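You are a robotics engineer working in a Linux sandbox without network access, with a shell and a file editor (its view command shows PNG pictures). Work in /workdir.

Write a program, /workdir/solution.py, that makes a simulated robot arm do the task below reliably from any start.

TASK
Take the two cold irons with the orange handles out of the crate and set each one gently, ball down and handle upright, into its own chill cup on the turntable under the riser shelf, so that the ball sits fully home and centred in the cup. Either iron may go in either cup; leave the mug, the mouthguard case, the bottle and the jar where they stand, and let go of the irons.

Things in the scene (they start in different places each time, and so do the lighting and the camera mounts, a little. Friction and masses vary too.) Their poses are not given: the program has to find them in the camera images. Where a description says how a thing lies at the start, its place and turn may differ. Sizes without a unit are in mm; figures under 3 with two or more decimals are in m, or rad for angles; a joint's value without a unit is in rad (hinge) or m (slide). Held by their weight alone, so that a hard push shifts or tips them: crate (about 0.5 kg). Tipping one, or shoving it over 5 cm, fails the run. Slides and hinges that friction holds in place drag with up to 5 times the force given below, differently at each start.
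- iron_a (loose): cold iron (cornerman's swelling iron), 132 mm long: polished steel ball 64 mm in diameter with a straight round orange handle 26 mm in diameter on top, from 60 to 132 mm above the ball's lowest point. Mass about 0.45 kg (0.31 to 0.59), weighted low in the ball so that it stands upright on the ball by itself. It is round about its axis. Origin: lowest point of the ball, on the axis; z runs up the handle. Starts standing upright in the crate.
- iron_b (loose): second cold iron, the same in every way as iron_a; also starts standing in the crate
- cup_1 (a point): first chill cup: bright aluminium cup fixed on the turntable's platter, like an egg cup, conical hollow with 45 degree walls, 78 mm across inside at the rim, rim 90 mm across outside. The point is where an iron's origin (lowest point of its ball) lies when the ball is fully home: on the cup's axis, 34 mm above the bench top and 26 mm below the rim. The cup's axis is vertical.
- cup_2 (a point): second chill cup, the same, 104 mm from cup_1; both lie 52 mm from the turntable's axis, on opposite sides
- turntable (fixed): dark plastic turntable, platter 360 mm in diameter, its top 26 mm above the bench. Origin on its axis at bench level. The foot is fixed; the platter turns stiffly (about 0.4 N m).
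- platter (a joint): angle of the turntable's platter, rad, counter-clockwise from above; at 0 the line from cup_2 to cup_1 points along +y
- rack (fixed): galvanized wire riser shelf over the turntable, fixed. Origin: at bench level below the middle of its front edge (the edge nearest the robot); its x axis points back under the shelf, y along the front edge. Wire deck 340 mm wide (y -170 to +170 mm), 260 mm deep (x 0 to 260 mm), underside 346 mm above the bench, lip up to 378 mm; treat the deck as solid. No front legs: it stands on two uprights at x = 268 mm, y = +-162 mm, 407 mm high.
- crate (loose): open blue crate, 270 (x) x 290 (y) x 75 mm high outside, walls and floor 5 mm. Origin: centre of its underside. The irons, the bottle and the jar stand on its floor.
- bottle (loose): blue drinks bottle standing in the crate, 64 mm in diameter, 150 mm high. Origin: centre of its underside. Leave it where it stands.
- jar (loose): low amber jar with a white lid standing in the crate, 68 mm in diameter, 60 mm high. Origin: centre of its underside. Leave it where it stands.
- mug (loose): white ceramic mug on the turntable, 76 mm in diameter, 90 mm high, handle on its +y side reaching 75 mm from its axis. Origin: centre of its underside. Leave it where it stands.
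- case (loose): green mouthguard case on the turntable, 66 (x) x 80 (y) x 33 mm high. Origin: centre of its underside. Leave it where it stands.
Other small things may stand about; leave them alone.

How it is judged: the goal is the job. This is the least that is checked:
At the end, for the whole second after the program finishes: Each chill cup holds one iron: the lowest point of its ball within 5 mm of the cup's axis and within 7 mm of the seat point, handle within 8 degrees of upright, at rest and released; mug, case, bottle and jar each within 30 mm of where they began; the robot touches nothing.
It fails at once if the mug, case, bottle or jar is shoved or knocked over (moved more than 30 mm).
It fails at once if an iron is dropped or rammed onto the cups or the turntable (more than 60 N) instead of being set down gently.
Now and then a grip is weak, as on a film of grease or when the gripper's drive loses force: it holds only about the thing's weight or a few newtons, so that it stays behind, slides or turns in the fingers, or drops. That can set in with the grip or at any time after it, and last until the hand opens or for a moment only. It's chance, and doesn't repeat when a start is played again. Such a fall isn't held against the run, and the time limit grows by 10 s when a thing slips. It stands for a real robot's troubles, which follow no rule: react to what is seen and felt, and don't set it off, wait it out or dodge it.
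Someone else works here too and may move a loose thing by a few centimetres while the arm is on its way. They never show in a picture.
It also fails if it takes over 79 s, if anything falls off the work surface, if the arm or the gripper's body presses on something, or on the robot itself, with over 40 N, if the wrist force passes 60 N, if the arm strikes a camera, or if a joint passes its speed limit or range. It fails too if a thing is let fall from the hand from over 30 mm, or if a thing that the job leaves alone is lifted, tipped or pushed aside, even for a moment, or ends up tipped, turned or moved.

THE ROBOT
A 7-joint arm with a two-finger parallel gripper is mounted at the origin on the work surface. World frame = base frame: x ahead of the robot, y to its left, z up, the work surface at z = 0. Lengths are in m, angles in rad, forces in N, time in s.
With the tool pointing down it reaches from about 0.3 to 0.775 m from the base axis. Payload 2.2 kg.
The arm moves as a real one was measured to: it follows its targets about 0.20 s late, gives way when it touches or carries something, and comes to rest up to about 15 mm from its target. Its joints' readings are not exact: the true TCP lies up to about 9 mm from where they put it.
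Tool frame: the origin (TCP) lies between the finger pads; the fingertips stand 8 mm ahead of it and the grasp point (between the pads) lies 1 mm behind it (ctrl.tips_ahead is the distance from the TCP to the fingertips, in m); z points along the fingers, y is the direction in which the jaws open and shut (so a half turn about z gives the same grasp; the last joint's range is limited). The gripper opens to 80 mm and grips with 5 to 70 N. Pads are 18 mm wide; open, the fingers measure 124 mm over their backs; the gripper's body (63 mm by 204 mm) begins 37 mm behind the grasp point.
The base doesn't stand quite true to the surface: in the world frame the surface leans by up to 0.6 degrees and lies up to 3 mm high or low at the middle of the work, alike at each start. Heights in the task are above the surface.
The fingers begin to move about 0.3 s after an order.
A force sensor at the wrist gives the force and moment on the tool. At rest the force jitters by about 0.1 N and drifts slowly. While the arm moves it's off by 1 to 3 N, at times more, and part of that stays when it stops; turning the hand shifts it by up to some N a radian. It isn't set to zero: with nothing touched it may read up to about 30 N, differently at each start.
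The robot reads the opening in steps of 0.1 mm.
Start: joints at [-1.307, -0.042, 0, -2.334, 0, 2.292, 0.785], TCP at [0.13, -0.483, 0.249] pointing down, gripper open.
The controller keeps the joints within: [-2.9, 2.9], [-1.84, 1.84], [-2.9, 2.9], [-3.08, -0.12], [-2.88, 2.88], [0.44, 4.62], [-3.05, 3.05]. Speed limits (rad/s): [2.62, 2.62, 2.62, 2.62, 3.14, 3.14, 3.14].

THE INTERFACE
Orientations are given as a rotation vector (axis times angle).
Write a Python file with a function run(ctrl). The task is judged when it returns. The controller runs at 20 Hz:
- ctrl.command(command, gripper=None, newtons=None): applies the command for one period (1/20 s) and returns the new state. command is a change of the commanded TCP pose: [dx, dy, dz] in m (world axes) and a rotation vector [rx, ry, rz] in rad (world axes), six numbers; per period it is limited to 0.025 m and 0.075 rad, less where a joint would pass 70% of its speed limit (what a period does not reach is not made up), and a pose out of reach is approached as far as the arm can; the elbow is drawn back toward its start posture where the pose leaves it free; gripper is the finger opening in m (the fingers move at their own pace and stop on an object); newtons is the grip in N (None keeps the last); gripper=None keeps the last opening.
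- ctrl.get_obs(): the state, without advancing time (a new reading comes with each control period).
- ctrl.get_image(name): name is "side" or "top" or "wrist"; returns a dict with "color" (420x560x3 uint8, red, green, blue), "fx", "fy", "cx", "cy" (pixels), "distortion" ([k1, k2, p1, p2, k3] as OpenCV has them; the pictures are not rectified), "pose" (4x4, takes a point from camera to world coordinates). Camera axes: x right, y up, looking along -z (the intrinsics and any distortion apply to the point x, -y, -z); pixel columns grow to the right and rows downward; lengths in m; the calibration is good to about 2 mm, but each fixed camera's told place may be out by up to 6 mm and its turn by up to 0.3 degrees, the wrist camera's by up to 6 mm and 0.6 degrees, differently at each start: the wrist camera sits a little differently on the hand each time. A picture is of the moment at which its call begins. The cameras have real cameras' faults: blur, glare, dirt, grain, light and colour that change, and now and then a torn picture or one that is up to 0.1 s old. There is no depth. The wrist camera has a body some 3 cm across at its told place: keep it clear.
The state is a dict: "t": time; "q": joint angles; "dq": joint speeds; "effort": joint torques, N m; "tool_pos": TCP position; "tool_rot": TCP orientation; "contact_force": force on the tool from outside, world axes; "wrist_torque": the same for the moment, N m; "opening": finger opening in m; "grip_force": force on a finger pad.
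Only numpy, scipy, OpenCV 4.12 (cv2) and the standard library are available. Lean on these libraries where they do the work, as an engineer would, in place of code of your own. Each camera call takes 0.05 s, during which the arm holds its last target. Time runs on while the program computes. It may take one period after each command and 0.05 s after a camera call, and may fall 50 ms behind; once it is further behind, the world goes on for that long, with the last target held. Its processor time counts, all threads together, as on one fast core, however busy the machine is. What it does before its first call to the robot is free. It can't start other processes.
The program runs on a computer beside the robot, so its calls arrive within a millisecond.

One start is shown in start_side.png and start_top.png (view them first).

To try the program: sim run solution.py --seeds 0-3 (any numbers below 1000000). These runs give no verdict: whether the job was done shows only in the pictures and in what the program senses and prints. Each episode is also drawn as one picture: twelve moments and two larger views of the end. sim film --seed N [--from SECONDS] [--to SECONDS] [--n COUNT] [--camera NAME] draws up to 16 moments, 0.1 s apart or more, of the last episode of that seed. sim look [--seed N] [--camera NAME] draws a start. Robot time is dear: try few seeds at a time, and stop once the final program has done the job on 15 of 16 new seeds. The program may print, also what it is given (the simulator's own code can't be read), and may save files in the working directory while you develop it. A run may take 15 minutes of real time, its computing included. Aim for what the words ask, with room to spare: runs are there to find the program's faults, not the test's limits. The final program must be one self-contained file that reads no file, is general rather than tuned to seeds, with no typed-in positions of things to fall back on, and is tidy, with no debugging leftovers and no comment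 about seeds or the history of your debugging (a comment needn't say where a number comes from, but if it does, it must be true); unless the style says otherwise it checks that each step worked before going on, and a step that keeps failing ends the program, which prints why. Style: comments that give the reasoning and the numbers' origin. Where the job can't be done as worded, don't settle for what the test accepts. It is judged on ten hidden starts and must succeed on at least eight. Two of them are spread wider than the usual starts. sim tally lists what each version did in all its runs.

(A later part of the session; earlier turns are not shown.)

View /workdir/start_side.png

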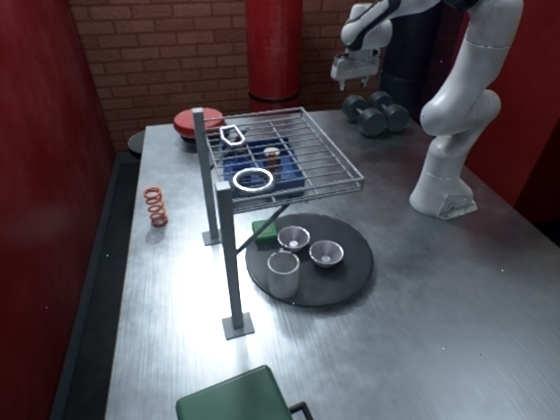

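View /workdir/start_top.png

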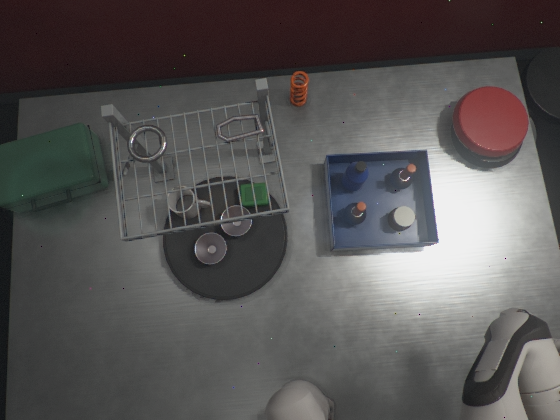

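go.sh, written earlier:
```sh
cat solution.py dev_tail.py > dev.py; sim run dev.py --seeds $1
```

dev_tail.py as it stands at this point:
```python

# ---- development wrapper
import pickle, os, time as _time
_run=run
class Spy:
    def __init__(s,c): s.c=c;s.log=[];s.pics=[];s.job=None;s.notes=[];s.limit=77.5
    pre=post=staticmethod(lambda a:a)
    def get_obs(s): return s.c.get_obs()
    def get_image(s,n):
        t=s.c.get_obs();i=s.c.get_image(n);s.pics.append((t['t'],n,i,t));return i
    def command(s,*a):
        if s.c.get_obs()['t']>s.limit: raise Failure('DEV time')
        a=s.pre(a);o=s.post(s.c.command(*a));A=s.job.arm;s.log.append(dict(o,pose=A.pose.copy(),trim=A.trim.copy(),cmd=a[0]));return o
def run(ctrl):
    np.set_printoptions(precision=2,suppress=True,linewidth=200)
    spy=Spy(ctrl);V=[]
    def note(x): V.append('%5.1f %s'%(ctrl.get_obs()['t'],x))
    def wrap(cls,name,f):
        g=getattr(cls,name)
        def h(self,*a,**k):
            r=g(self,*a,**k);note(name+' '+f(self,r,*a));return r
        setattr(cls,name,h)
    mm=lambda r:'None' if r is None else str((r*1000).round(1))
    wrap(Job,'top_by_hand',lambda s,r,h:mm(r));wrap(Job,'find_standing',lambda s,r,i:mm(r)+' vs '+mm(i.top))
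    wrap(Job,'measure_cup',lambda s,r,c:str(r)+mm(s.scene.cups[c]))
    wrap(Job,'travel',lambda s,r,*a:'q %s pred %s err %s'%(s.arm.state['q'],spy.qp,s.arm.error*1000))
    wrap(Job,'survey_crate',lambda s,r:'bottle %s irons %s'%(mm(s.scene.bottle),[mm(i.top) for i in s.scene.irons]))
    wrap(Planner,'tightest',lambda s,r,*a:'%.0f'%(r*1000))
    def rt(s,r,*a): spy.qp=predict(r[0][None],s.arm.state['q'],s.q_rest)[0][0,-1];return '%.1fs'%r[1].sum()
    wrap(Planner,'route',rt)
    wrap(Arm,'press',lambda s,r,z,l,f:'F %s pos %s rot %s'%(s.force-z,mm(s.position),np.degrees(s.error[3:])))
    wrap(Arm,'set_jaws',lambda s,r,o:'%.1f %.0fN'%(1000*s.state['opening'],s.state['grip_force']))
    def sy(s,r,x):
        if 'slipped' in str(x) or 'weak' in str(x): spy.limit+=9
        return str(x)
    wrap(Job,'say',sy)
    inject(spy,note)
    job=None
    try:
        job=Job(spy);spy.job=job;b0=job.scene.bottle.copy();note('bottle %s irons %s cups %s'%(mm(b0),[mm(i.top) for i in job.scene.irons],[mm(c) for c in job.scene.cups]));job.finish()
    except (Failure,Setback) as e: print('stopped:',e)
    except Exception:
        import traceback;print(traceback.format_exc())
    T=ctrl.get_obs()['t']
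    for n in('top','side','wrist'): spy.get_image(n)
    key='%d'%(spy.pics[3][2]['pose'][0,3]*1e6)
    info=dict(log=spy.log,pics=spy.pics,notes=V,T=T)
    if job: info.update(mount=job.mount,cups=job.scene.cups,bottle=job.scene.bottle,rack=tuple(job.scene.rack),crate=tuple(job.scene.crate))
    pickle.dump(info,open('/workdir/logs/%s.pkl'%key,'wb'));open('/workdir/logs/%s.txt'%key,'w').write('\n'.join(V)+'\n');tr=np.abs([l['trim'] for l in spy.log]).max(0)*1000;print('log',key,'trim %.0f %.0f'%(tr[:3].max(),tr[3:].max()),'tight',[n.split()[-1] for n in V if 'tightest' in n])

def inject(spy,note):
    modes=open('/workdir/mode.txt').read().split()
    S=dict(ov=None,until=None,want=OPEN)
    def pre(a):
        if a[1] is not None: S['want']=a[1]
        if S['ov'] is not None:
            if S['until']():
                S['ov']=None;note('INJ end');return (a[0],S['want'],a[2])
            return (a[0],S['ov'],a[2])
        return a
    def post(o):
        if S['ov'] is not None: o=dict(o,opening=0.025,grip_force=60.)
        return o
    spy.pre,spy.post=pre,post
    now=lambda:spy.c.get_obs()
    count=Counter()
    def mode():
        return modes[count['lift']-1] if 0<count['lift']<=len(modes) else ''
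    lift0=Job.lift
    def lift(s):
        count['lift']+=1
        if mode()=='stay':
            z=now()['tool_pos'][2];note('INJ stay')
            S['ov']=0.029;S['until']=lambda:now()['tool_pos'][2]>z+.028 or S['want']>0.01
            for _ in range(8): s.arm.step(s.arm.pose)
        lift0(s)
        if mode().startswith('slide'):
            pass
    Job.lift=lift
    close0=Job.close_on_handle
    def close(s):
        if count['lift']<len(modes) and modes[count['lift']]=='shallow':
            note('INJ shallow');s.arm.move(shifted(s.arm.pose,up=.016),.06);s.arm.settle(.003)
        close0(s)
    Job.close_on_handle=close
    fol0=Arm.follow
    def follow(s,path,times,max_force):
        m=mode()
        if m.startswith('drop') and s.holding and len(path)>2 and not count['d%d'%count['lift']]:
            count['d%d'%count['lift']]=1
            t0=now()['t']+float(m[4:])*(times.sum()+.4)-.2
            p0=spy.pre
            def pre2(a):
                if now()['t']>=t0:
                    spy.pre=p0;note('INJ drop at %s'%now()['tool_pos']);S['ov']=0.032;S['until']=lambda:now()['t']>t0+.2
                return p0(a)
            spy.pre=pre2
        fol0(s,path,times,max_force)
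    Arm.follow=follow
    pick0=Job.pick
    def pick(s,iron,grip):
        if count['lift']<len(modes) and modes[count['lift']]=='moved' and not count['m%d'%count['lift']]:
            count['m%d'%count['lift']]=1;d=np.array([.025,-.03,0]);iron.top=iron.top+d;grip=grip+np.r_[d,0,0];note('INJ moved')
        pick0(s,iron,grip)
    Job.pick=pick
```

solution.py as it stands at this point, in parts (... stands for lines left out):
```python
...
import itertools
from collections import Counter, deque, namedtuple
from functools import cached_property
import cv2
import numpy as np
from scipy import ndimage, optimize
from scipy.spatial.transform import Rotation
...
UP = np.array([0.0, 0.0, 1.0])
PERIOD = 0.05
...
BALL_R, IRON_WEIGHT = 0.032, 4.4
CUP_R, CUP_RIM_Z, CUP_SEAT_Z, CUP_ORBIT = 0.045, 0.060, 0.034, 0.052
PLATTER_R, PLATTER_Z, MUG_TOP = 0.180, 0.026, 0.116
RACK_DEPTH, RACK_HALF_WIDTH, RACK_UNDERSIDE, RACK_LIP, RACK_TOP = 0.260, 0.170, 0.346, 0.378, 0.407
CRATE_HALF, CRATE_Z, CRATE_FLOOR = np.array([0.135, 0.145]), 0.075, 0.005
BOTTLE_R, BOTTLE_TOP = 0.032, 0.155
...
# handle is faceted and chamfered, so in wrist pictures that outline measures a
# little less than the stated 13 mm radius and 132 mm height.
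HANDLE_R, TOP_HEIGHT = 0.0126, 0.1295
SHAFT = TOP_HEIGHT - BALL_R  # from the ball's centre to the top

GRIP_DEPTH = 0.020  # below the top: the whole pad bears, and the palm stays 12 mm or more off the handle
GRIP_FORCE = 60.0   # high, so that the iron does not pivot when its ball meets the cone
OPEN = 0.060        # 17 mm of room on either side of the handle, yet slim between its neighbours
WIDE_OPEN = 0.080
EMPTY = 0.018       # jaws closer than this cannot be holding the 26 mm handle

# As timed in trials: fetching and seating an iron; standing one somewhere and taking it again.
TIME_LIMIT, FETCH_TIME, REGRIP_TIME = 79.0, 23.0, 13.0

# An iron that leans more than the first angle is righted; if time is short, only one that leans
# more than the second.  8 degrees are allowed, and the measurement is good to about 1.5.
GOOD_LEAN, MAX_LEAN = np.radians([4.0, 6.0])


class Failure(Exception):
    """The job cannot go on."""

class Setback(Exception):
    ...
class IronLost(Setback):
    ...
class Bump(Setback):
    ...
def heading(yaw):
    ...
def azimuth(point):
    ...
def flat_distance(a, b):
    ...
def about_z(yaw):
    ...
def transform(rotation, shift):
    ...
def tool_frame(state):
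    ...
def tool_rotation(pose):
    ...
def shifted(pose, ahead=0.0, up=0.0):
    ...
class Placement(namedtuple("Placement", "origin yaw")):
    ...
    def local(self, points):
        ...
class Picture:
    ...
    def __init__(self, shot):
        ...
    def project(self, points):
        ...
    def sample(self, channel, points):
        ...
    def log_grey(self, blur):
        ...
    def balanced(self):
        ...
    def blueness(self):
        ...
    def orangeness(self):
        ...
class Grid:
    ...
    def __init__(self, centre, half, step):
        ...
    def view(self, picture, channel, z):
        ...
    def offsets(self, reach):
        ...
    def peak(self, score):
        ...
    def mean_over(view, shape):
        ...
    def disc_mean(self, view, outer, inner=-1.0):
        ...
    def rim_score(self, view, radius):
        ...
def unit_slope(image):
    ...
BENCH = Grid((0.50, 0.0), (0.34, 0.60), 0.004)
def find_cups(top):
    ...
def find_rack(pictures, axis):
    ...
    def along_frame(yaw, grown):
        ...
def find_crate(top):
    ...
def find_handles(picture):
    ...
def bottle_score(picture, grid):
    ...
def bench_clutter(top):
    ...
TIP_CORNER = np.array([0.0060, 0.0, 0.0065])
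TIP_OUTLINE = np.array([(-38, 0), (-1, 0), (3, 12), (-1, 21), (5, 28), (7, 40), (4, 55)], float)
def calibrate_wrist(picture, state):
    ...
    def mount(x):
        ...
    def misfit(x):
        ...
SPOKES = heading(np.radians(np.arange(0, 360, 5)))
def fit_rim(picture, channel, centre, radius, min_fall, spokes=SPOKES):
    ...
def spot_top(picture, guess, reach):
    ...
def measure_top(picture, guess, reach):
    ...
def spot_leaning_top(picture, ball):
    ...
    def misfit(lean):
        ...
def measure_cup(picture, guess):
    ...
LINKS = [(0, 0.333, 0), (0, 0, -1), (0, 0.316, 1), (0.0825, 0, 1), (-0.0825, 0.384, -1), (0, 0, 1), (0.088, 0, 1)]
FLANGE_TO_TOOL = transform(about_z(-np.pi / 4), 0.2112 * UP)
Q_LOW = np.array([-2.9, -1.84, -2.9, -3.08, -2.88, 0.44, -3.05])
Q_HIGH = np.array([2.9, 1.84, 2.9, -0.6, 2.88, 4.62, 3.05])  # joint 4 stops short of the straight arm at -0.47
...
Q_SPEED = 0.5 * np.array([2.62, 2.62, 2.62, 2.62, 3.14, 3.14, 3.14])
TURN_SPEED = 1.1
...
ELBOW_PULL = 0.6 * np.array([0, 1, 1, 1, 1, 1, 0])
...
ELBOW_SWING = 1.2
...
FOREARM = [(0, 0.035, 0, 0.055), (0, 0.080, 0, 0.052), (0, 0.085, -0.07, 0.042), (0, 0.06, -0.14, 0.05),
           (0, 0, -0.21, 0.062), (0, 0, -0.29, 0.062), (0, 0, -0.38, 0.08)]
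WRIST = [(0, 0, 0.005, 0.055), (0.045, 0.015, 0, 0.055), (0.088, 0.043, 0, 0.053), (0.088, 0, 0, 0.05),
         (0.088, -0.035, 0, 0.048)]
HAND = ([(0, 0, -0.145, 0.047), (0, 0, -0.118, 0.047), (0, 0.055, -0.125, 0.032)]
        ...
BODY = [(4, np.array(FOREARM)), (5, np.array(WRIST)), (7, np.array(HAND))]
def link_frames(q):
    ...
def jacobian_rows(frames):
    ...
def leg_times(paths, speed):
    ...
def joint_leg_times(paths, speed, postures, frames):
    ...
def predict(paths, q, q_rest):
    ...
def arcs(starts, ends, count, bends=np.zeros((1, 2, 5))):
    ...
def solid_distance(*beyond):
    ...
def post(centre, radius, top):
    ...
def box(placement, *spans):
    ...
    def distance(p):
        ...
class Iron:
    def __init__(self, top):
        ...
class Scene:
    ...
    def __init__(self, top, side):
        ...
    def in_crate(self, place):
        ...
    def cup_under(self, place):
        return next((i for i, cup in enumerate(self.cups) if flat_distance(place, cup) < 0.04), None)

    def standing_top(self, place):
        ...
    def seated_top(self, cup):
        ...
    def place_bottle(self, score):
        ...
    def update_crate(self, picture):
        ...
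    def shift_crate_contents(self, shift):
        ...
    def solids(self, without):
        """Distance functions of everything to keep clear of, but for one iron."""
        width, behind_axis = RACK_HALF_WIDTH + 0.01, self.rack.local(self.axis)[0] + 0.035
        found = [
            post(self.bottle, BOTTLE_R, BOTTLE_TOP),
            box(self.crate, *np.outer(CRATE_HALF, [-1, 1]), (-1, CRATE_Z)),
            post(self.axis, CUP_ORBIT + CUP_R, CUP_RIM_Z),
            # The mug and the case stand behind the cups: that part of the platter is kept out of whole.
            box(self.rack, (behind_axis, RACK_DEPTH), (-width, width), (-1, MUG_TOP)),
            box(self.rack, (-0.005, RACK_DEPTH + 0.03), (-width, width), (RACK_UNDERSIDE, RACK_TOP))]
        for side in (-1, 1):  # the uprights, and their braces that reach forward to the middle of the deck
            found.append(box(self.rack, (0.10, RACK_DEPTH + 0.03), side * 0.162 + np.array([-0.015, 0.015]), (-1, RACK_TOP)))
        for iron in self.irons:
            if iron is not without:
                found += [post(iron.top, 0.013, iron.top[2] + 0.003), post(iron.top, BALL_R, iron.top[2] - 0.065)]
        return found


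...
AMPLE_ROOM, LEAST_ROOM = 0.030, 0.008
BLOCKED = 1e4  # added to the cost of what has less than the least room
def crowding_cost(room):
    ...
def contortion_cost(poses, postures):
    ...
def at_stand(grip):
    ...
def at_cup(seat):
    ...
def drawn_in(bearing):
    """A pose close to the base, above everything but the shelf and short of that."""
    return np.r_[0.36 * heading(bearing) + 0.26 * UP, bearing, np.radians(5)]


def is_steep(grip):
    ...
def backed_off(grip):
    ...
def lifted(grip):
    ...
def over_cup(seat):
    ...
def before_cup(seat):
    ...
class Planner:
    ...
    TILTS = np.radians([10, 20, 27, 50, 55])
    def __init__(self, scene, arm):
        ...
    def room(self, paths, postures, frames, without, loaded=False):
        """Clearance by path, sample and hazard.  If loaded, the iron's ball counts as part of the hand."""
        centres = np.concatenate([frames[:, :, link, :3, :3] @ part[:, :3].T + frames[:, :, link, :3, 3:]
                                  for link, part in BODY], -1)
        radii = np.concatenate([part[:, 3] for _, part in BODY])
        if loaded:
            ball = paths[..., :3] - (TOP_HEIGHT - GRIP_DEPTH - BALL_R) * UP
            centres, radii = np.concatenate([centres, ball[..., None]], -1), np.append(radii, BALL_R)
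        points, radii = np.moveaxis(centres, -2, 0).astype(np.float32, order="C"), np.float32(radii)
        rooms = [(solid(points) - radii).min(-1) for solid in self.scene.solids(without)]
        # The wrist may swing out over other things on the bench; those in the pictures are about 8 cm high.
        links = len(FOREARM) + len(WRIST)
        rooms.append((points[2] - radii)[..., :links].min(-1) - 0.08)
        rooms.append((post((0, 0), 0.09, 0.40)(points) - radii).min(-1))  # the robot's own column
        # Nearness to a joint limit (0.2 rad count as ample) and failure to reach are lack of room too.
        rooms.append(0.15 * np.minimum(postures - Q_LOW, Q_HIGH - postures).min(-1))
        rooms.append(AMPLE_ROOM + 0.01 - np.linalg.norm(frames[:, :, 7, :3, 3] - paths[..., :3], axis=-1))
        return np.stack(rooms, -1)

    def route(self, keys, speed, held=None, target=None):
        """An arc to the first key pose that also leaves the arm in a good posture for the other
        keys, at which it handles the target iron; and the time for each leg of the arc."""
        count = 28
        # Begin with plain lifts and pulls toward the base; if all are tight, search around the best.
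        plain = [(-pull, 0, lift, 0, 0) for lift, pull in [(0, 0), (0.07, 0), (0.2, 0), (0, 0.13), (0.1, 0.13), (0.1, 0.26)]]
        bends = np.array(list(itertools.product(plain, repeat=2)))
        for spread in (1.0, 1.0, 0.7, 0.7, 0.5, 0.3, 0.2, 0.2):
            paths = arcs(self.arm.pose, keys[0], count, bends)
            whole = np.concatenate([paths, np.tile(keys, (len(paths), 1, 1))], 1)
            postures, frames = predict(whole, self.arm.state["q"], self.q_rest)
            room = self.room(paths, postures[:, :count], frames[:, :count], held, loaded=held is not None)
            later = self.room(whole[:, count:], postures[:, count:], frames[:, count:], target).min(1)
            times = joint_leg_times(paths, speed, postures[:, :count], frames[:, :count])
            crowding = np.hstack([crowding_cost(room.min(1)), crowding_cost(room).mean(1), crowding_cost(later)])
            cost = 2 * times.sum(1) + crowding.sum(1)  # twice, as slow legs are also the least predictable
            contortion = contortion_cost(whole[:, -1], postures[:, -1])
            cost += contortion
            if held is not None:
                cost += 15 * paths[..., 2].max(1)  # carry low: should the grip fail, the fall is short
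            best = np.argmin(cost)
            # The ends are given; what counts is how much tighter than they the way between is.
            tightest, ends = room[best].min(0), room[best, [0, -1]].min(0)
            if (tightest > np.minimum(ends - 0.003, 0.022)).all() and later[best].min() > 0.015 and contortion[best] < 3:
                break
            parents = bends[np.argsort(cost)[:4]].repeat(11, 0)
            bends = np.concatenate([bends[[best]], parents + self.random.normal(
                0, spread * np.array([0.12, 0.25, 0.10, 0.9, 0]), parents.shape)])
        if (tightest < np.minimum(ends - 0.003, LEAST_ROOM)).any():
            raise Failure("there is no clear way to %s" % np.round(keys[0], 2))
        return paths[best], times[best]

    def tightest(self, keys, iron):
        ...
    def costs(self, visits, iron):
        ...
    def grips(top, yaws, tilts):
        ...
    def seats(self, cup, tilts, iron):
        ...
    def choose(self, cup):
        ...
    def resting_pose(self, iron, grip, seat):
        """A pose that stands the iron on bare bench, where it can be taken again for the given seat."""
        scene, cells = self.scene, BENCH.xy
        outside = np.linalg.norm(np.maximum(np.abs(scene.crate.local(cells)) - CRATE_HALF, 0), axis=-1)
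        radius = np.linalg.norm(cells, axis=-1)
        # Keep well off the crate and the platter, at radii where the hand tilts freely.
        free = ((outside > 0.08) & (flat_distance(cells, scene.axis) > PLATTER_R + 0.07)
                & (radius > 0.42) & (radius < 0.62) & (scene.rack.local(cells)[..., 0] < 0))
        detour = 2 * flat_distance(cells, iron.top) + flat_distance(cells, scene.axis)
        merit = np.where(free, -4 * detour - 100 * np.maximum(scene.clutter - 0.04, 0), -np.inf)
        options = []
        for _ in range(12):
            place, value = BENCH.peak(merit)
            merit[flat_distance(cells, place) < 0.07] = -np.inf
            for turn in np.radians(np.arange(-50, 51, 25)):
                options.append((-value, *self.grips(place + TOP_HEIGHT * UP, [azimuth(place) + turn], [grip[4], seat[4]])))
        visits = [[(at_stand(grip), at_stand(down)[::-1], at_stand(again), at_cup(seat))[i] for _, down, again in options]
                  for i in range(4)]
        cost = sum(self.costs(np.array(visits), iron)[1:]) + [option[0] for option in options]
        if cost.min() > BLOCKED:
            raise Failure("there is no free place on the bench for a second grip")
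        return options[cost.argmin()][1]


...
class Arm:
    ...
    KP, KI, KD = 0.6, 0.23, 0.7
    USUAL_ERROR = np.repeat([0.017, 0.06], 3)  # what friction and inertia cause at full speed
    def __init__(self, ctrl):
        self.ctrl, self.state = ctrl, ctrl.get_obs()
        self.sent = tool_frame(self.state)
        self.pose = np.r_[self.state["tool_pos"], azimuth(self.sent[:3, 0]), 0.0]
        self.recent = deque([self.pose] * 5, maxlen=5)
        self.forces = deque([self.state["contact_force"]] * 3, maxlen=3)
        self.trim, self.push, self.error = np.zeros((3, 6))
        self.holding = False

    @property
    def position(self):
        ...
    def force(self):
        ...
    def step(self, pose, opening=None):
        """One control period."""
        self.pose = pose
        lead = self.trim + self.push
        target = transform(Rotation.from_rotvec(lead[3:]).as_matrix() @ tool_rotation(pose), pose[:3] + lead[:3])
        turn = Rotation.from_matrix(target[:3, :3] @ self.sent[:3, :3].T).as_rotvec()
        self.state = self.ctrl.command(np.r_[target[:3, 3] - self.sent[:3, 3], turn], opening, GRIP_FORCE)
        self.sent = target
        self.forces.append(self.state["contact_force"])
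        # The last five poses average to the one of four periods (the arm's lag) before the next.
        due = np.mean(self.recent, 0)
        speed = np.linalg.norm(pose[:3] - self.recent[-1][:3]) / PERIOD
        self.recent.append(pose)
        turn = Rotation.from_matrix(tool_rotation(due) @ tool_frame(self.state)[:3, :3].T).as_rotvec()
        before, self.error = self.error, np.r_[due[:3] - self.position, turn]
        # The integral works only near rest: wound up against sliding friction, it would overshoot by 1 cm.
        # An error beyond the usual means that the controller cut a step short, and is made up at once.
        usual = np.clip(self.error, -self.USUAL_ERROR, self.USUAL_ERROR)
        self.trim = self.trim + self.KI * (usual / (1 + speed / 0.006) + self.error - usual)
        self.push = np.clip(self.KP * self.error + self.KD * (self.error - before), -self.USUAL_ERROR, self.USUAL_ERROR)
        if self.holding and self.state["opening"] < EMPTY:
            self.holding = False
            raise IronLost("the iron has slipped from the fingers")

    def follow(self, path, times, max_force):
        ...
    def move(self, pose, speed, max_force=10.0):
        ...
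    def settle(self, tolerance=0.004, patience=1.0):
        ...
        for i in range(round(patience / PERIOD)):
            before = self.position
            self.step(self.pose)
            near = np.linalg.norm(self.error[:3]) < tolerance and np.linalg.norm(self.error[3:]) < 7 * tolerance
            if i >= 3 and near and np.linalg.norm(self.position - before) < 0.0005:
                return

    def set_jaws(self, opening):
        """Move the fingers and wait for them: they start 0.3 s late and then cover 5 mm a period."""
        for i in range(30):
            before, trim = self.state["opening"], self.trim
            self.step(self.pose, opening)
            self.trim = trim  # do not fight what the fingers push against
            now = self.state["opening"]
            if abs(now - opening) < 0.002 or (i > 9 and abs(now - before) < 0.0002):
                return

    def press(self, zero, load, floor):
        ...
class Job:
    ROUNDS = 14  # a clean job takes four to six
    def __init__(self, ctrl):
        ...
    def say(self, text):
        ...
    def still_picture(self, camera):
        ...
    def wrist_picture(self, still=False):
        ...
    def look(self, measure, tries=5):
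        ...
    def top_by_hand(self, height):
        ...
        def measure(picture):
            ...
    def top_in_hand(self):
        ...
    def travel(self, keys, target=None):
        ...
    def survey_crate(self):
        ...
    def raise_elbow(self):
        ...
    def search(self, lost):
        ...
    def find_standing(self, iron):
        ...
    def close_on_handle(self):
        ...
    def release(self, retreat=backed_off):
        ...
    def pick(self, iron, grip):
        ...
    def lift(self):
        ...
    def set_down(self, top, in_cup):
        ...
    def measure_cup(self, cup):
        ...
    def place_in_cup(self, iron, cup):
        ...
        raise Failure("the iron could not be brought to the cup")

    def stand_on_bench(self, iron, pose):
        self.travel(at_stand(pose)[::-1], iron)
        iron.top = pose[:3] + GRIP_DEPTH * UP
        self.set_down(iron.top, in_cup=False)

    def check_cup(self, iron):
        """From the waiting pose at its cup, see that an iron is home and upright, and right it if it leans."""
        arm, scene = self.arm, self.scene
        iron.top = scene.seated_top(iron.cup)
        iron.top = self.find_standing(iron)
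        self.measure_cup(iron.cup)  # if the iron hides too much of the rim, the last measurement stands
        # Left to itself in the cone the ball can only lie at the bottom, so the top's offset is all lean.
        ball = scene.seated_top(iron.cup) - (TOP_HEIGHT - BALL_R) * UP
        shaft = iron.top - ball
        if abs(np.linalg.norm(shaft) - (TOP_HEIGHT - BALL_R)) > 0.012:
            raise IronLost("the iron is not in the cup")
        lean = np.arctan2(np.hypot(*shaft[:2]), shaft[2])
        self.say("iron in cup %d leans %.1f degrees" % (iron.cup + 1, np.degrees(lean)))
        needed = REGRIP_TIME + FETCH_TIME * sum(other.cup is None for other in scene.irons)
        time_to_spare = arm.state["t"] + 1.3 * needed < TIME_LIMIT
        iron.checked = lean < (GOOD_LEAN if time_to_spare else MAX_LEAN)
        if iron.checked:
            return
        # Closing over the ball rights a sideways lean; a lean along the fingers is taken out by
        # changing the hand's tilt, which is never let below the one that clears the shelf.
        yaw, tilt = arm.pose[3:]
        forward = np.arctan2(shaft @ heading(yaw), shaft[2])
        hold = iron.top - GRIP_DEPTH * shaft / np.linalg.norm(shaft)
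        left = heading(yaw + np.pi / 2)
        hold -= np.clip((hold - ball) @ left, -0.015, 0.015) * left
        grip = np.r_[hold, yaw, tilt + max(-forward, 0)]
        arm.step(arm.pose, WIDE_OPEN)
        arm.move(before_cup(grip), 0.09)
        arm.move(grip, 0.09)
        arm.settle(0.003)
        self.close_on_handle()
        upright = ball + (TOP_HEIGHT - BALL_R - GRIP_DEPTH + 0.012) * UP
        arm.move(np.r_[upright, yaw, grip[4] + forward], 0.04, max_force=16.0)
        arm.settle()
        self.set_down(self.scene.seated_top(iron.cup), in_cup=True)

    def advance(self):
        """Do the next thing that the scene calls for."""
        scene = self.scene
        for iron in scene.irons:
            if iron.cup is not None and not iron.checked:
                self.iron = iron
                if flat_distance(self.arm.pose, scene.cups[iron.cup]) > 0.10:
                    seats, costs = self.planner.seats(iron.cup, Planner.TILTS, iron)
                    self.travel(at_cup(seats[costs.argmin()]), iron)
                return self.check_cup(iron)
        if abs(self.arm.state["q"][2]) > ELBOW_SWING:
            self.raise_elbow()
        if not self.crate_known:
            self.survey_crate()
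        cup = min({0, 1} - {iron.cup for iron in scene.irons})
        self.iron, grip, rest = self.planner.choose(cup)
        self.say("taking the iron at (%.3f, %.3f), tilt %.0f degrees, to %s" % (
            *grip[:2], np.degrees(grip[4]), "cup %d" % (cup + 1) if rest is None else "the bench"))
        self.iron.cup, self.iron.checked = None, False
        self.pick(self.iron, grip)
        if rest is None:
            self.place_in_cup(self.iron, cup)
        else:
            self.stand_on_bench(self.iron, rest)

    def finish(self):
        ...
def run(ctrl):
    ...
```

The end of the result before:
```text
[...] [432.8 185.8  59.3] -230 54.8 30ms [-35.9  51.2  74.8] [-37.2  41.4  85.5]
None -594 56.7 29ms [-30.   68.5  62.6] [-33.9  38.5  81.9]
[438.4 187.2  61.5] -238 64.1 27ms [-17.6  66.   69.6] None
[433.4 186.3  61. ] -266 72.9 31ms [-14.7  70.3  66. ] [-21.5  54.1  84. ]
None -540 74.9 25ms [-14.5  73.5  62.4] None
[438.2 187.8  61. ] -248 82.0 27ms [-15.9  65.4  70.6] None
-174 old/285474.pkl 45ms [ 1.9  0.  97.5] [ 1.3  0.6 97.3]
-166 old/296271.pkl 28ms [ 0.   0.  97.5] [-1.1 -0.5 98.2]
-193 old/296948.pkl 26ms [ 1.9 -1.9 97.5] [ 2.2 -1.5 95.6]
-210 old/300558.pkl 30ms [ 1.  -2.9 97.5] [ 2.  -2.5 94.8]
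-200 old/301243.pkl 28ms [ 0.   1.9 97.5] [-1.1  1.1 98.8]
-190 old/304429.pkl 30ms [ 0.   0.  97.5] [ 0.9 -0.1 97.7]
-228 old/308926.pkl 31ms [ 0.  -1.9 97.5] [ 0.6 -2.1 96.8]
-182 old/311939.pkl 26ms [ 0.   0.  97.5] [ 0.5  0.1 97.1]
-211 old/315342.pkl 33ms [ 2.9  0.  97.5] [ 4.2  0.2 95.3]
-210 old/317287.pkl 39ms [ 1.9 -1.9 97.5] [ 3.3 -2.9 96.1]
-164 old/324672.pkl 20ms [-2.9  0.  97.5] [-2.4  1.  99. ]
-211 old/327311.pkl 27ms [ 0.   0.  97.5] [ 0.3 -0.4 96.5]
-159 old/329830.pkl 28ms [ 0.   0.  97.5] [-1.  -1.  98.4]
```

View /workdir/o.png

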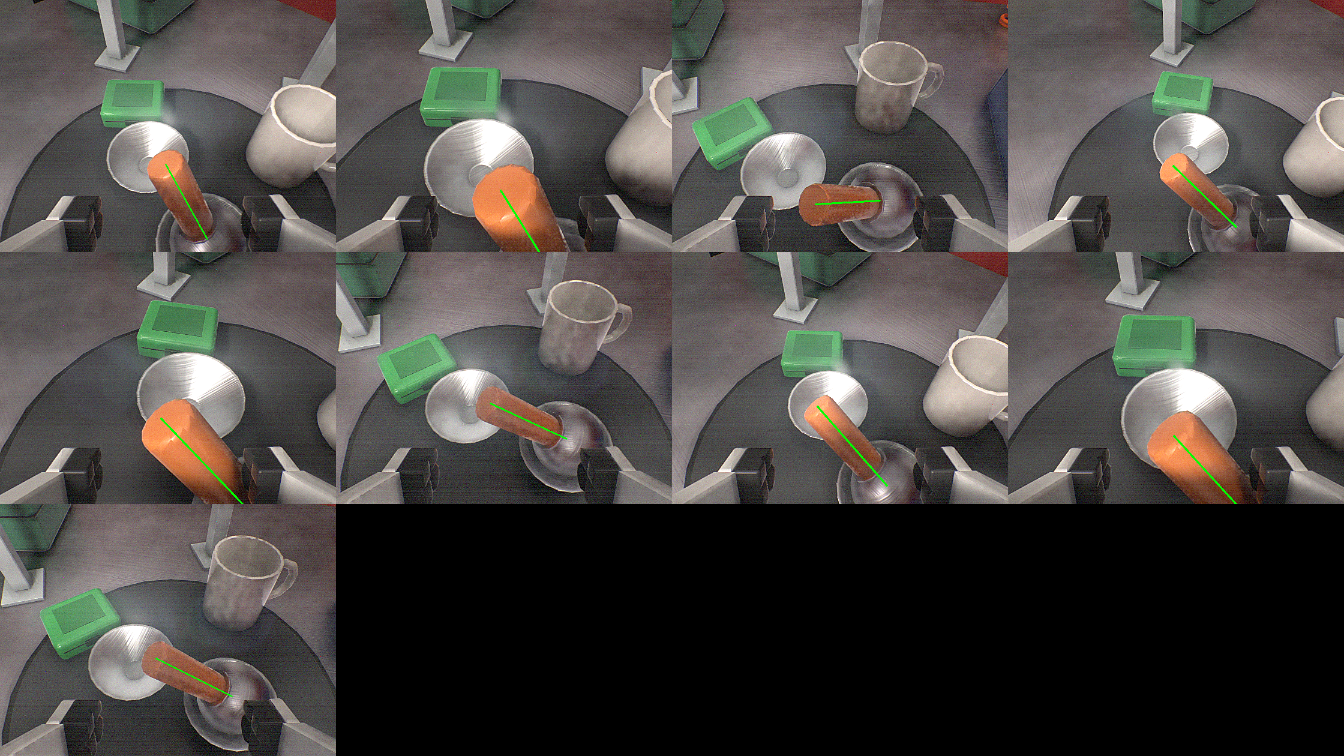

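```bash
cd /workdir && python3 - <<'E'
s=open('solution.py').read()
def rep(a,b):
    global s
    assert s.count(a)==1,a
    s=s.replace(a,b)
i=s.index("    def check_cup(");j=s.index("    def advance(")
s=s[:i]+'''    def check_cup(self, iron):
        """From the waiting pose at its cup, see that an iron is home and upright, and right it if it leans."""
        scene = self.scene
        self.measure_cup(iron.cup)  # if the iron hides too much of the rim, the last measurement stands
        # Left to itself in the cone the ball can only lie at the bottom, so the top's offset is all lean.
        ball = scene.seated_top(iron.cup) - SHAFT * UP
        rough = spot_leaning_top(self.wrist_picture(still=True), ball)
        if rough is not None:
            iron.top = rough
            if flat_distance(rough, ball) < 0.02:  # the top is level enough for the exact fit
                iron.top = self.find_standing(iron)
        shaft = iron.top - ball
        if rough is None or abs(np.linalg.norm(shaft) - SHAFT) > 0.012:
            raise IronLost("the iron is not in the cup")
        lean = np.arctan2(np.hypot(*shaft[:2]), shaft[2])
        self.say("iron in cup %d leans %.1f degrees" % (iron.cup + 1, np.degrees(lean)))
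        needed = RIGHTING_TIME + FETCH_TIME * sum(other.cup is None for other in scene.irons)
        time_to_spare = self.arm.state["t"] + 1.3 * needed < TIME_LIMIT
        iron.checked = lean < (GOOD_LEAN if time_to_spare else MAX_LEAN)
        if not iron.checked:
            self.drag_upright(iron, ball)

    def drag_upright(self, iron, ball):
        """Lightly pinched, the handle pivots between the pads while the ball turns in the cone."""
        arm = self.arm
        axes = np.linspace((iron.top - ball) / SHAFT, UP, 5)
        path = np.array([np.r_[ball + (SHAFT - GRIP_DEPTH) * axis / np.linalg.norm(axis), arm.pose[3:]] for axis in axes])
        if self.planner.tightest(np.array([before_cup(path[0]), *path]), iron) < 0:
            raise Failure("there is no room to right the iron")
        arm.step(arm.pose, WIDE_OPEN)
        arm.move(before_cup(path[0]), 0.10)
        arm.move(path[0], 0.10)
        arm.settle(0.003)
        arm.set_jaws(0.0, PINCH_FORCE)
        if arm.state["opening"] < EMPTY:
            self.release(before_cup)
            raise Setback("the fingers did not close on the handle")
        arm.follow(path, leg_times(path, 0.06), max_force=16.0)
        arm.settle(0.002, patience=0.7)
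        self.release(before_cup)

'''+s[j:]
rep('''OPEN = 0.060 ''','''PINCH_FORCE = 5.0   # the gripper's least, for when the iron is meant to pivot
OPEN = 0.060 ''')
rep('''# As timed in trials: fetching and seating an iron; standing one somewhere and taking it again.
TIME_LIMIT, FETCH_TIME, REGRIP_TIME = 79.0, 23.0, 13.0''','''TIME_LIMIT = 79.0
# As timed in trials: fetching and seating an iron; a second grip on the bench; righting one that leans.
FETCH_TIME, REGRIP_TIME, RIGHTING_TIME = 23.0, 13.0, 7.0''')
rep("opening, GRIP_FORCE)","opening, self.newtons)")
rep("        self.holding = False\n\n    @property","        self.holding, self.newtons = False, GRIP_FORCE\n\n    @property")
rep('''    def set_jaws(self, opening):
        """Move the fingers and wait for them: they start 0.3 s late and then cover 5 mm a period."""
''','''    def set_jaws(self, opening, newtons=GRIP_FORCE):
        """Move the fingers and wait for them: they start 0.3 s late and then cover 5 mm a period."""
        self.newtons = newtons
''')
rep('''        return next((i for i, cup in enumerate(self.cups) if flat_distance(place, cup) < 0.04), None)
''','''        """The cup of the iron whose handle is seen at this place, or None.
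        It may lean far out; but one that stands beside a cup is 76 mm or more from its axis."""
        distances = flat_distance(np.array(self.cups), place)
        return int(distances.argmin()) if distances.min() < 0.06 else None
''')
rep("(TOP_HEIGHT - GRIP_DEPTH - BALL_R) * UP","(SHAFT - GRIP_DEPTH) * UP")
open('solution.py','w').write(s)
t=open('dev_tail.py').read()
t=t.replace("lambda s,r,o:'%.1f %.0fN'","lambda s,r,*o:'%.1f %.0fN'")
t=t.replace("info=dict(log=spy.log,pics=spy.pics,","info=dict(log=spy.log,pics=spy.pics[:77]+spy.pics[77:][-3:],")
open('dev_tail.py','w').write(t)
E
echo "drop0.15 drop0.6 x" > mode.txt; sh go.sh 6; cat logs/*.txt | cut -c1-170 | tail -62
```

```text
seed 6: stopped at 79.00 s: out of time (79.0 s, 1.4 s of it while the program computed)
  peaks (forces smoothed over 0.04 s; joint_speed as a share of its limit): {'wrist_N': 8.15, 'joint_speed': 0.57}
  printed:
      3.1 s  taking the iron at (0.487, -0.201), tilt 50 degrees, to cup 1
     12.3 s  the iron has slipped from the fingers
     19.7 s  taking the iron at (0.465, -0.154), tilt 50 degrees, to cup 1
     30.2 s  the iron has slipped from the fingers
     38.4 s  iron in cup 2 leans 21.3 degrees
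     45.9 s  iron in cup 2 leans 5.3 degrees
     46.0 s  taking the iron at (0.425, 0.183), tilt 55 degrees, to cup 1
     64.0 s  iron in cup 1 leans 3.8 degrees
     64.2 s  taking the iron at (0.567, -0.076), tilt 20 degrees, to the bench
seed 6 drawn, picture: /workdir/pics/film_40_6.png
1 run
cat: 'logs/*.txt': No such file or directory
```

```bash
cd /workdir && python3 - <<'E'
t=open('dev_tail.py').read()
t=t.replace("spy.limit+=9","spy.limit+=9*('weak' in str(x) and not open('/workdir/mode.txt').read().strip())")
t+='''    rel0=Job.release
    def release(s,retreat=backed_off):
        m=mode()
        if m.startswith('lean') and s.arm.holding and retreat is before_cup:
            a,l=map(float,m[4:].split(','));p=s.arm.pose;d=(a*heading(p[3])+l*heading(p[3]+np.pi/2))/1000
            d[2]=np.sqrt(.0775**2-d@d)-.0775
            s.arm.holding=False;s.arm.set_jaws(0.,5.);s.arm.move(p+np.r_[d,0,0],.05);s.arm.settle(.003,.5);note('INJ lean')
        rel0(s,retreat)
    Job.release=release
    fol1=Arm.follow
    def follow2(s,path,*a,**k):
        fol1(s,path,*a,**k)
        if len(path)==5: note('drag %s -> %s  F %s open %.1f'%(path[0,:3]*1000,path[-1,:3]*1000,s.force,1000*s.state['opening']))
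    Arm.follow=follow2
    sj=Arm.set_jaws
    def sj2(s,*a):
        note('pre-jaws pos %s F %s'%(s.position*1000,s.force));sj(s,*a)
    Arm.set_jaws=sj2
'''
open('dev_tail.py','w').write(t)
E
echo "lean10,5 lean-25,-25" > mode.txt; sh go.sh 10; cat logs/*.txt | cut -c1-170 | grep -v "route\|travel"
```

```text
seed 10: ran (63.73 s, 0.28 s of it while the program computed)
  peaks (forces smoothed over 0.04 s; joint_speed as a share of its limit): {'wrist_N': 8.13, 'joint_speed': 0.63}
  printed:
      3.7 s  taking the iron at (0.472, 0.054), tilt 50 degrees, to cup 1
     24.3 s  iron in cup 1 leans 8.2 degrees
     31.4 s  iron in cup 1 leans 0.5 degrees
     31.4 s  taking the iron at (0.454, 0.158), tilt 27 degrees, to cup 2
     54.9 s  iron in cup 2 leans 28.1 degrees
     62.3 s  iron in cup 2 leans 0.6 degrees
     62.3 s  both irons are home
    log 296948 trim 16 40 tight ['22', '17', '19', '28', '29', '29']
seed 10 drawn, picture: /workdir/pics/film_41_10.png
1 run
  0.6 bottle [585.  47.   0.] irons ['[516.  104.  134.5]', '[516.  104.  134.5]'] cups ['[ 591.8 -333.4   60. ]', '[ 512.2 -266.6   60. ]']
  3.6 survey_crate bottle [594.  41.   0.] irons ['[472.   53.5 134.5]', '[459.  147.5 134.5]']
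  3.7 say taking the iron at (0.472, 0.054), tilt 50 degrees, to cup 1
  6.9 find_standing [467.1  63.7 133.7] vs [472.   53.5 134.5]
  6.9 tightest 22
  8.4 top_by_hand [-1.5 -2.  20.5]
  8.4 pre-jaws pos [466.73  62.63 115.17] F [ 3.8  16.65 10.17]
  9.2 set_jaws 25.1 60N
  9.3 top_by_hand [-3.4 -0.8 20.5]
 10.6 top_by_hand [-3.4 -0.5 20.4]
 13.9 tightest 17
 14.0 measure_cup True[ 601.8 -333.6   63.5]
 14.1 top_by_hand [-3.1  1.6 21.1]
 15.7 top_by_hand [-3.4  1.7 20.9]
 18.5 press F [ 0.62 -0.2   7.84] pos [ 599.9 -333.2  146.2] rot [0.26 0.65 0.05]
 20.0 press F [-0.86  0.1   5.38] pos [ 602.1 -334.3  146.4] rot [-0.13 -0.36 -0.  ]
 20.0 pre-jaws pos [ 602.06 -334.26  146.37] F [ 2.83 16.63 10.14]
 20.5 set_jaws 25.9 5N
 21.6 INJ lean
 21.6 pre-jaws pos [ 612.76 -336.26  145.97] F [ 2.25 14.37  9.65]
 22.3 set_jaws 58.6 0N
 24.1 measure_cup True[ 601.1 -334.5   63.1]
 24.3 find_standing [ 614.9 -336.   165.3] vs [ 615.7 -334.5  165.6]
 24.3 say iron in cup 1 leans 8.2 degrees
 24.3 tightest 19
 26.7 pre-jaws pos [ 612.81 -334.78  146.91] F [ 4.05 16.52  9.92]
 27.7 set_jaws 26.3 5N
 28.3 drag [ 612.08 -335.67  145.86] -> [ 601.1  -334.53  146.65]  F [ 4.67 16.71 12.34] open 26.2
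 28.9 pre-jaws pos [ 599.89 -335.21  145.93] F [ 4.66 16.06 11.4 ]
 29.6 set_jaws 58.5 0N
 31.1 measure_cup True[ 601.1 -334.4   63.7]
 31.4 find_standing [ 601.8 -334.8  165.7] vs [ 601.1 -334.4  167.2]
 31.4 say iron in cup 1 leans 0.5 degrees
 31.4 say taking the iron at (0.454, 0.158), tilt 27 degrees, to cup 2
 35.0 find_standing [454.6 149.1 131.9] vs [454.1 157.7 134.5]
 35.0 tightest 28
 36.4 top_by_hand [-1.1 -1.9 -1. ]
 37.4 pre-jaws pos [453.29 148.8  111.82] F [ 3.9  16.7   9.97]
 38.2 set_jaws 25.1 60N
 38.3 top_by_hand [-1.2 -0.2 20.3]
 39.7 top_by_hand [-1.  -0.1 20.5]
 43.3 tightest 29
 43.4 measure_cup True[ 520.2 -269.7   61.9]
 43.5 top_by_hand [-0.3  0.8 20.7]
 45.1 top_by_hand [-0.6  0.5 20.6]
 49.5 press F [ 0.78 -0.57  7.45] pos [ 519.2 -269.9  144.4] rot [-0.09 -0.16  0.03]
 50.1 press F [ 0.77 -0.24  4.04] pos [ 519.6 -270.2  144.7] rot [-0.11 -0.27  0.02]
 50.1 pre-jaws pos [ 519.59 -270.2   144.68] F [ 4.19 15.82 10.61]
 50.7 set_jaws 25.8 5N
 52.3 INJ lean
 52.3 pre-jaws pos [ 484.89 -276.46  135.19] F [ 5.5  19.83 14.34]
 53.0 set_jaws 58.2 0N
 54.7 measure_cup True[ 520.2 -269.    62.8]
 54.9 say iron in cup 2 leans 28.1 degrees
 54.9 tightest 29
 57.1 pre-jaws pos [ 483.9  -276.13  138.4 ] F [ 3.73 16.35  9.56]
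 58.0 set_jaws 32.0 4N
 59.1 drag [ 484.52 -276.48  137.17] -> [ 520.25 -269.04  146.3 ]  F [ 2.23 16.11 11.  ] open 25.8
 59.4 pre-jaws pos [ 520.16 -270.66  147.4 ] F [ 1.98 15.88 11.4 ]
 60.1 set_jaws 58.5 0N
 62.0 measure_cup True[ 520.4 -269.8   61.3]
 62.3 find_standing [ 521.1 -270.5  164.4] vs [ 520.4 -269.8  164.8]
 62.3 say iron in cup 2 leans 0.6 degrees
 62.3 say both irons are home
```

```bash
cd /workdir && python3 - <<'E'
s=open('solution.py').read()
def rep(a,b):
    global s
    assert s.count(a)==1,a
    s=s.replace(a,b)
rep("8 degrees are allowed, and the measurement is good to about 1.5.","8 degrees are allowed; the rest is left for measuring error.")
rep('"""A pose close to the base, above everything but the shelf and short of that."""','"""A pose close to the base: short of the shelf, and above everything else."""')
rep('''        plain = [(-pull, 0, lift, 0, 0) for lift, pull in [(0, 0), (0.07, 0), (0.2, 0), (0, 0.13), (0.1, 0.13), (0.1, 0.26)]]
''','''        plain = [(-pull, 0, lift, 0, 0)
                 for lift, pull in [(0, 0), (0.07, 0), (0.2, 0), (0, 0.13), (0.1, 0.13), (0.1, 0.26)]]
''')
rep('''            found.append(box(self.rack, (0.10, RACK_DEPTH + 0.03), side * 0.162 + np.array([-0.015, 0.015]), (-1, RACK_TOP)))
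''','''            across = side * 0.162 + np.array([-0.015, 0.015])
            found.append(box(self.rack, (0.10, RACK_DEPTH + 0.03), across, (-1, RACK_TOP)))
''')
rep('''                options.append((-value, *self.grips(place + TOP_HEIGHT * UP, [azimuth(place) + turn], [grip[4], seat[4]])))
        visits = [[(at_stand(grip), at_stand(down)[::-1], at_stand(again), at_cup(seat))[i] for _, down, again in options]
                  for i in range(4)]
        cost = sum(self.costs(np.array(visits), iron)[1:]) + [option[0] for option in options]
''','''                down, again = self.grips(place + TOP_HEIGHT * UP, [azimuth(place) + turn], [grip[4], seat[4]])
                options.append((-value, down, [at_stand(grip), at_stand(down)[::-1], at_stand(again), at_cup(seat)]))
        penalties, poses, visits = map(np.array, zip(*options))
        cost = penalties + sum(self.costs(visits.swapaxes(0, 1), iron)[1:])
''')
rep("        return options[cost.argmin()][1]\n","        return poses[cost.argmin()]\n")
rep('''        path = np.array([np.r_[ball + (SHAFT - GRIP_DEPTH) * axis / np.linalg.norm(axis), arm.pose[3:]] for axis in axes])
''','''        holds = ball + (SHAFT - GRIP_DEPTH) * axes / np.linalg.norm(axes, axis=1, keepdims=True)
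        path = np.array([np.r_[hold, arm.pose[3:]] for hold in holds])
''')
open('solution.py','w').write(s)
import re,ast
for i,l in enumerate(s.splitlines(),1):
    if len(l)>120: print(i,len(l),l)
names=set()
for n in ast.walk(ast.parse(s)):
    if isinstance(n,(ast.FunctionDef,ast.ClassDef)): names.add(n.name)
    if isinstance(n,ast.Name) and isinstance(n.ctx,ast.Store): names.add(n.id)
    if isinstance(n,ast.alias): names.add(n.name.split('.')[-1])
print([n for n in names if len(re.findall(r'\b%s\b'%n,s))<2])
E
grep -n -i "seed\|debug\|todo" solution.py; python3 mc.py 160 2>&1 | tail -12
```

```text
755 121             if (tightest > np.minimum(ends - 0.003, 0.022)).all() and later[best].min() > 0.015 and contortion[best] < 3:
['numpy']
(0, -99, 'there is no clear way to [ 0.41 -0.2   0.21 -0.03  0.35]', 0, 0, 0, 0)
(6, 23, 'joint-route', 2, 0, 0, 78)
(52, 24, 'bottle-route', 2, 0, 0, 76)
(73, 11, 'bottle', 0, 0, 0, 42)
(100, 17, 'deck', 1, 0, 1, 67)
(105, 9, 'joint-route', 0, 0, 0, 45)
(159, -99, 'there is no clear way to [0.48 0.22 0.2  0.32 0.47]', 0, 0, 0, 0)
fail 2 clear pct [17. 22. 24.] bench [138  20   2] relax [160] awk [158   2] T [43.   59.   70.69]
```

```bash
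cd /workdir && python3 - <<'E'
s=open('solution.py').read()
a='''            if (tightest > np.minimum(ends - 0.003, 0.022)).all() and later[best].min() > 0.015 and contortion[best] < 3:
'''
assert a in s
s=s.replace(a,'''            roomy = (tightest > np.minimum(ends - 0.003, 0.022)).all() and later[best].min() > 0.015
            if roomy and contortion[best] < 3:
''')
open('solution.py','w').write(s)
E
cat > ends.py <<'E'
import sys,glob,os,cv2,numpy as np
rows=[]
for s in sys.argv[1:]:
    f=max(glob.glob('pics/film_*_%s.png'%s),key=os.path.getmtime);im=cv2.imread(f)
    side=np.vstack([im[:225,:300],im[450:675,900:]])
    rows.append(cv2.putText(np.hstack([side,im[675:]]),s,(320,440),0,1,(0,255,255),2))
cv2.imwrite('o.png',cv2.resize(np.vstack(rows),None,fx=.85,fy=.85,interpolation=cv2.INTER_AREA))
E
: > mode.txt; sim run solution.py --seeds 100-103; python3 ends.py 100 101 102 103
```

View /workdir/o.png

```text
seed 100: ran (44.62 s, 0.32 s of it while the program computed)
  peaks (forces smoothed over 0.04 s; joint_speed as a share of its limit): {'wrist_N': 8.18, 'joint_speed': 0.69}
  printed:
      3.3 s  taking the iron at (0.605, -0.170), tilt 50 degrees, to cup 1
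     23.5 s  iron in cup 1 leans 0.6 degrees
     23.5 s  taking the iron at (0.589, -0.254), tilt 50 degrees, to cup 2
     43.3 s  iron in cup 2 leans 0.6 degrees
     43.3 s  both irons are home
seed 101: ran (44.39 s, 0.39 s of it while the program computed)
  peaks (forces smoothed over 0.04 s; joint_speed as a share of its limit): {'wrist_N': 7.37, 'joint_speed': 0.51}
  printed:
      3.9 s  taking the iron at (0.608, 0.066), tilt 50 degrees, to cup 1
     23.4 s  iron in cup 1 leans 0.3 degrees
     23.4 s  taking the iron at (0.601, 0.170), tilt 55 degrees, to cup 2
     43.1 s  iron in cup 2 leans 2.2 degrees
     43.1 s  both irons are home
seed 102: ran (46.57 s, 0.27 s of it while the program computed)
  peaks (forces smoothed over 0.04 s; joint_speed as a share of its limit): {'wrist_N': 7.3, 'joint_speed': 0.61}
  printed:
      3.0 s  taking the iron at (0.477, -0.277), tilt 50 degrees, to cup 1
     24.6 s  iron in cup 1 leans 1.5 degrees
     24.6 s  taking the iron at (0.552, -0.163), tilt 27 degrees, to cup 2
     45.3 s  iron in cup 2 leans 1.1 degrees
     45.3 s  both irons are home
seed 103: ran (44.96 s, 0.41 s of it while the program computed)
  peaks (forces smoothed over 0.04 s; joint_speed as a share of its limit): {'wrist_N': 6.77, 'joint_speed': 0.5}
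  printed:
      4.6 s  taking the iron at (0.451, 0.233), tilt 50 degrees, to cup 1
     24.3 s  iron in cup 1 leans 0.6 degrees
     24.3 s  taking the iron at (0.562, 0.267), tilt 55 degrees, to cup 2
     43.7 s  iron in cup 2 leans 0.7 degrees
     43.7 s  both irons are home
seed 100 drawn, picture: /workdir/pics/film_45_100.png
seed 101 drawn, picture: /workdir/pics/film_45_101.png
seed 102 drawn, picture: /workdir/pics/film_45_102.png
seed 103 drawn, picture: /workdir/pics/film_45_103.png
4 run
```

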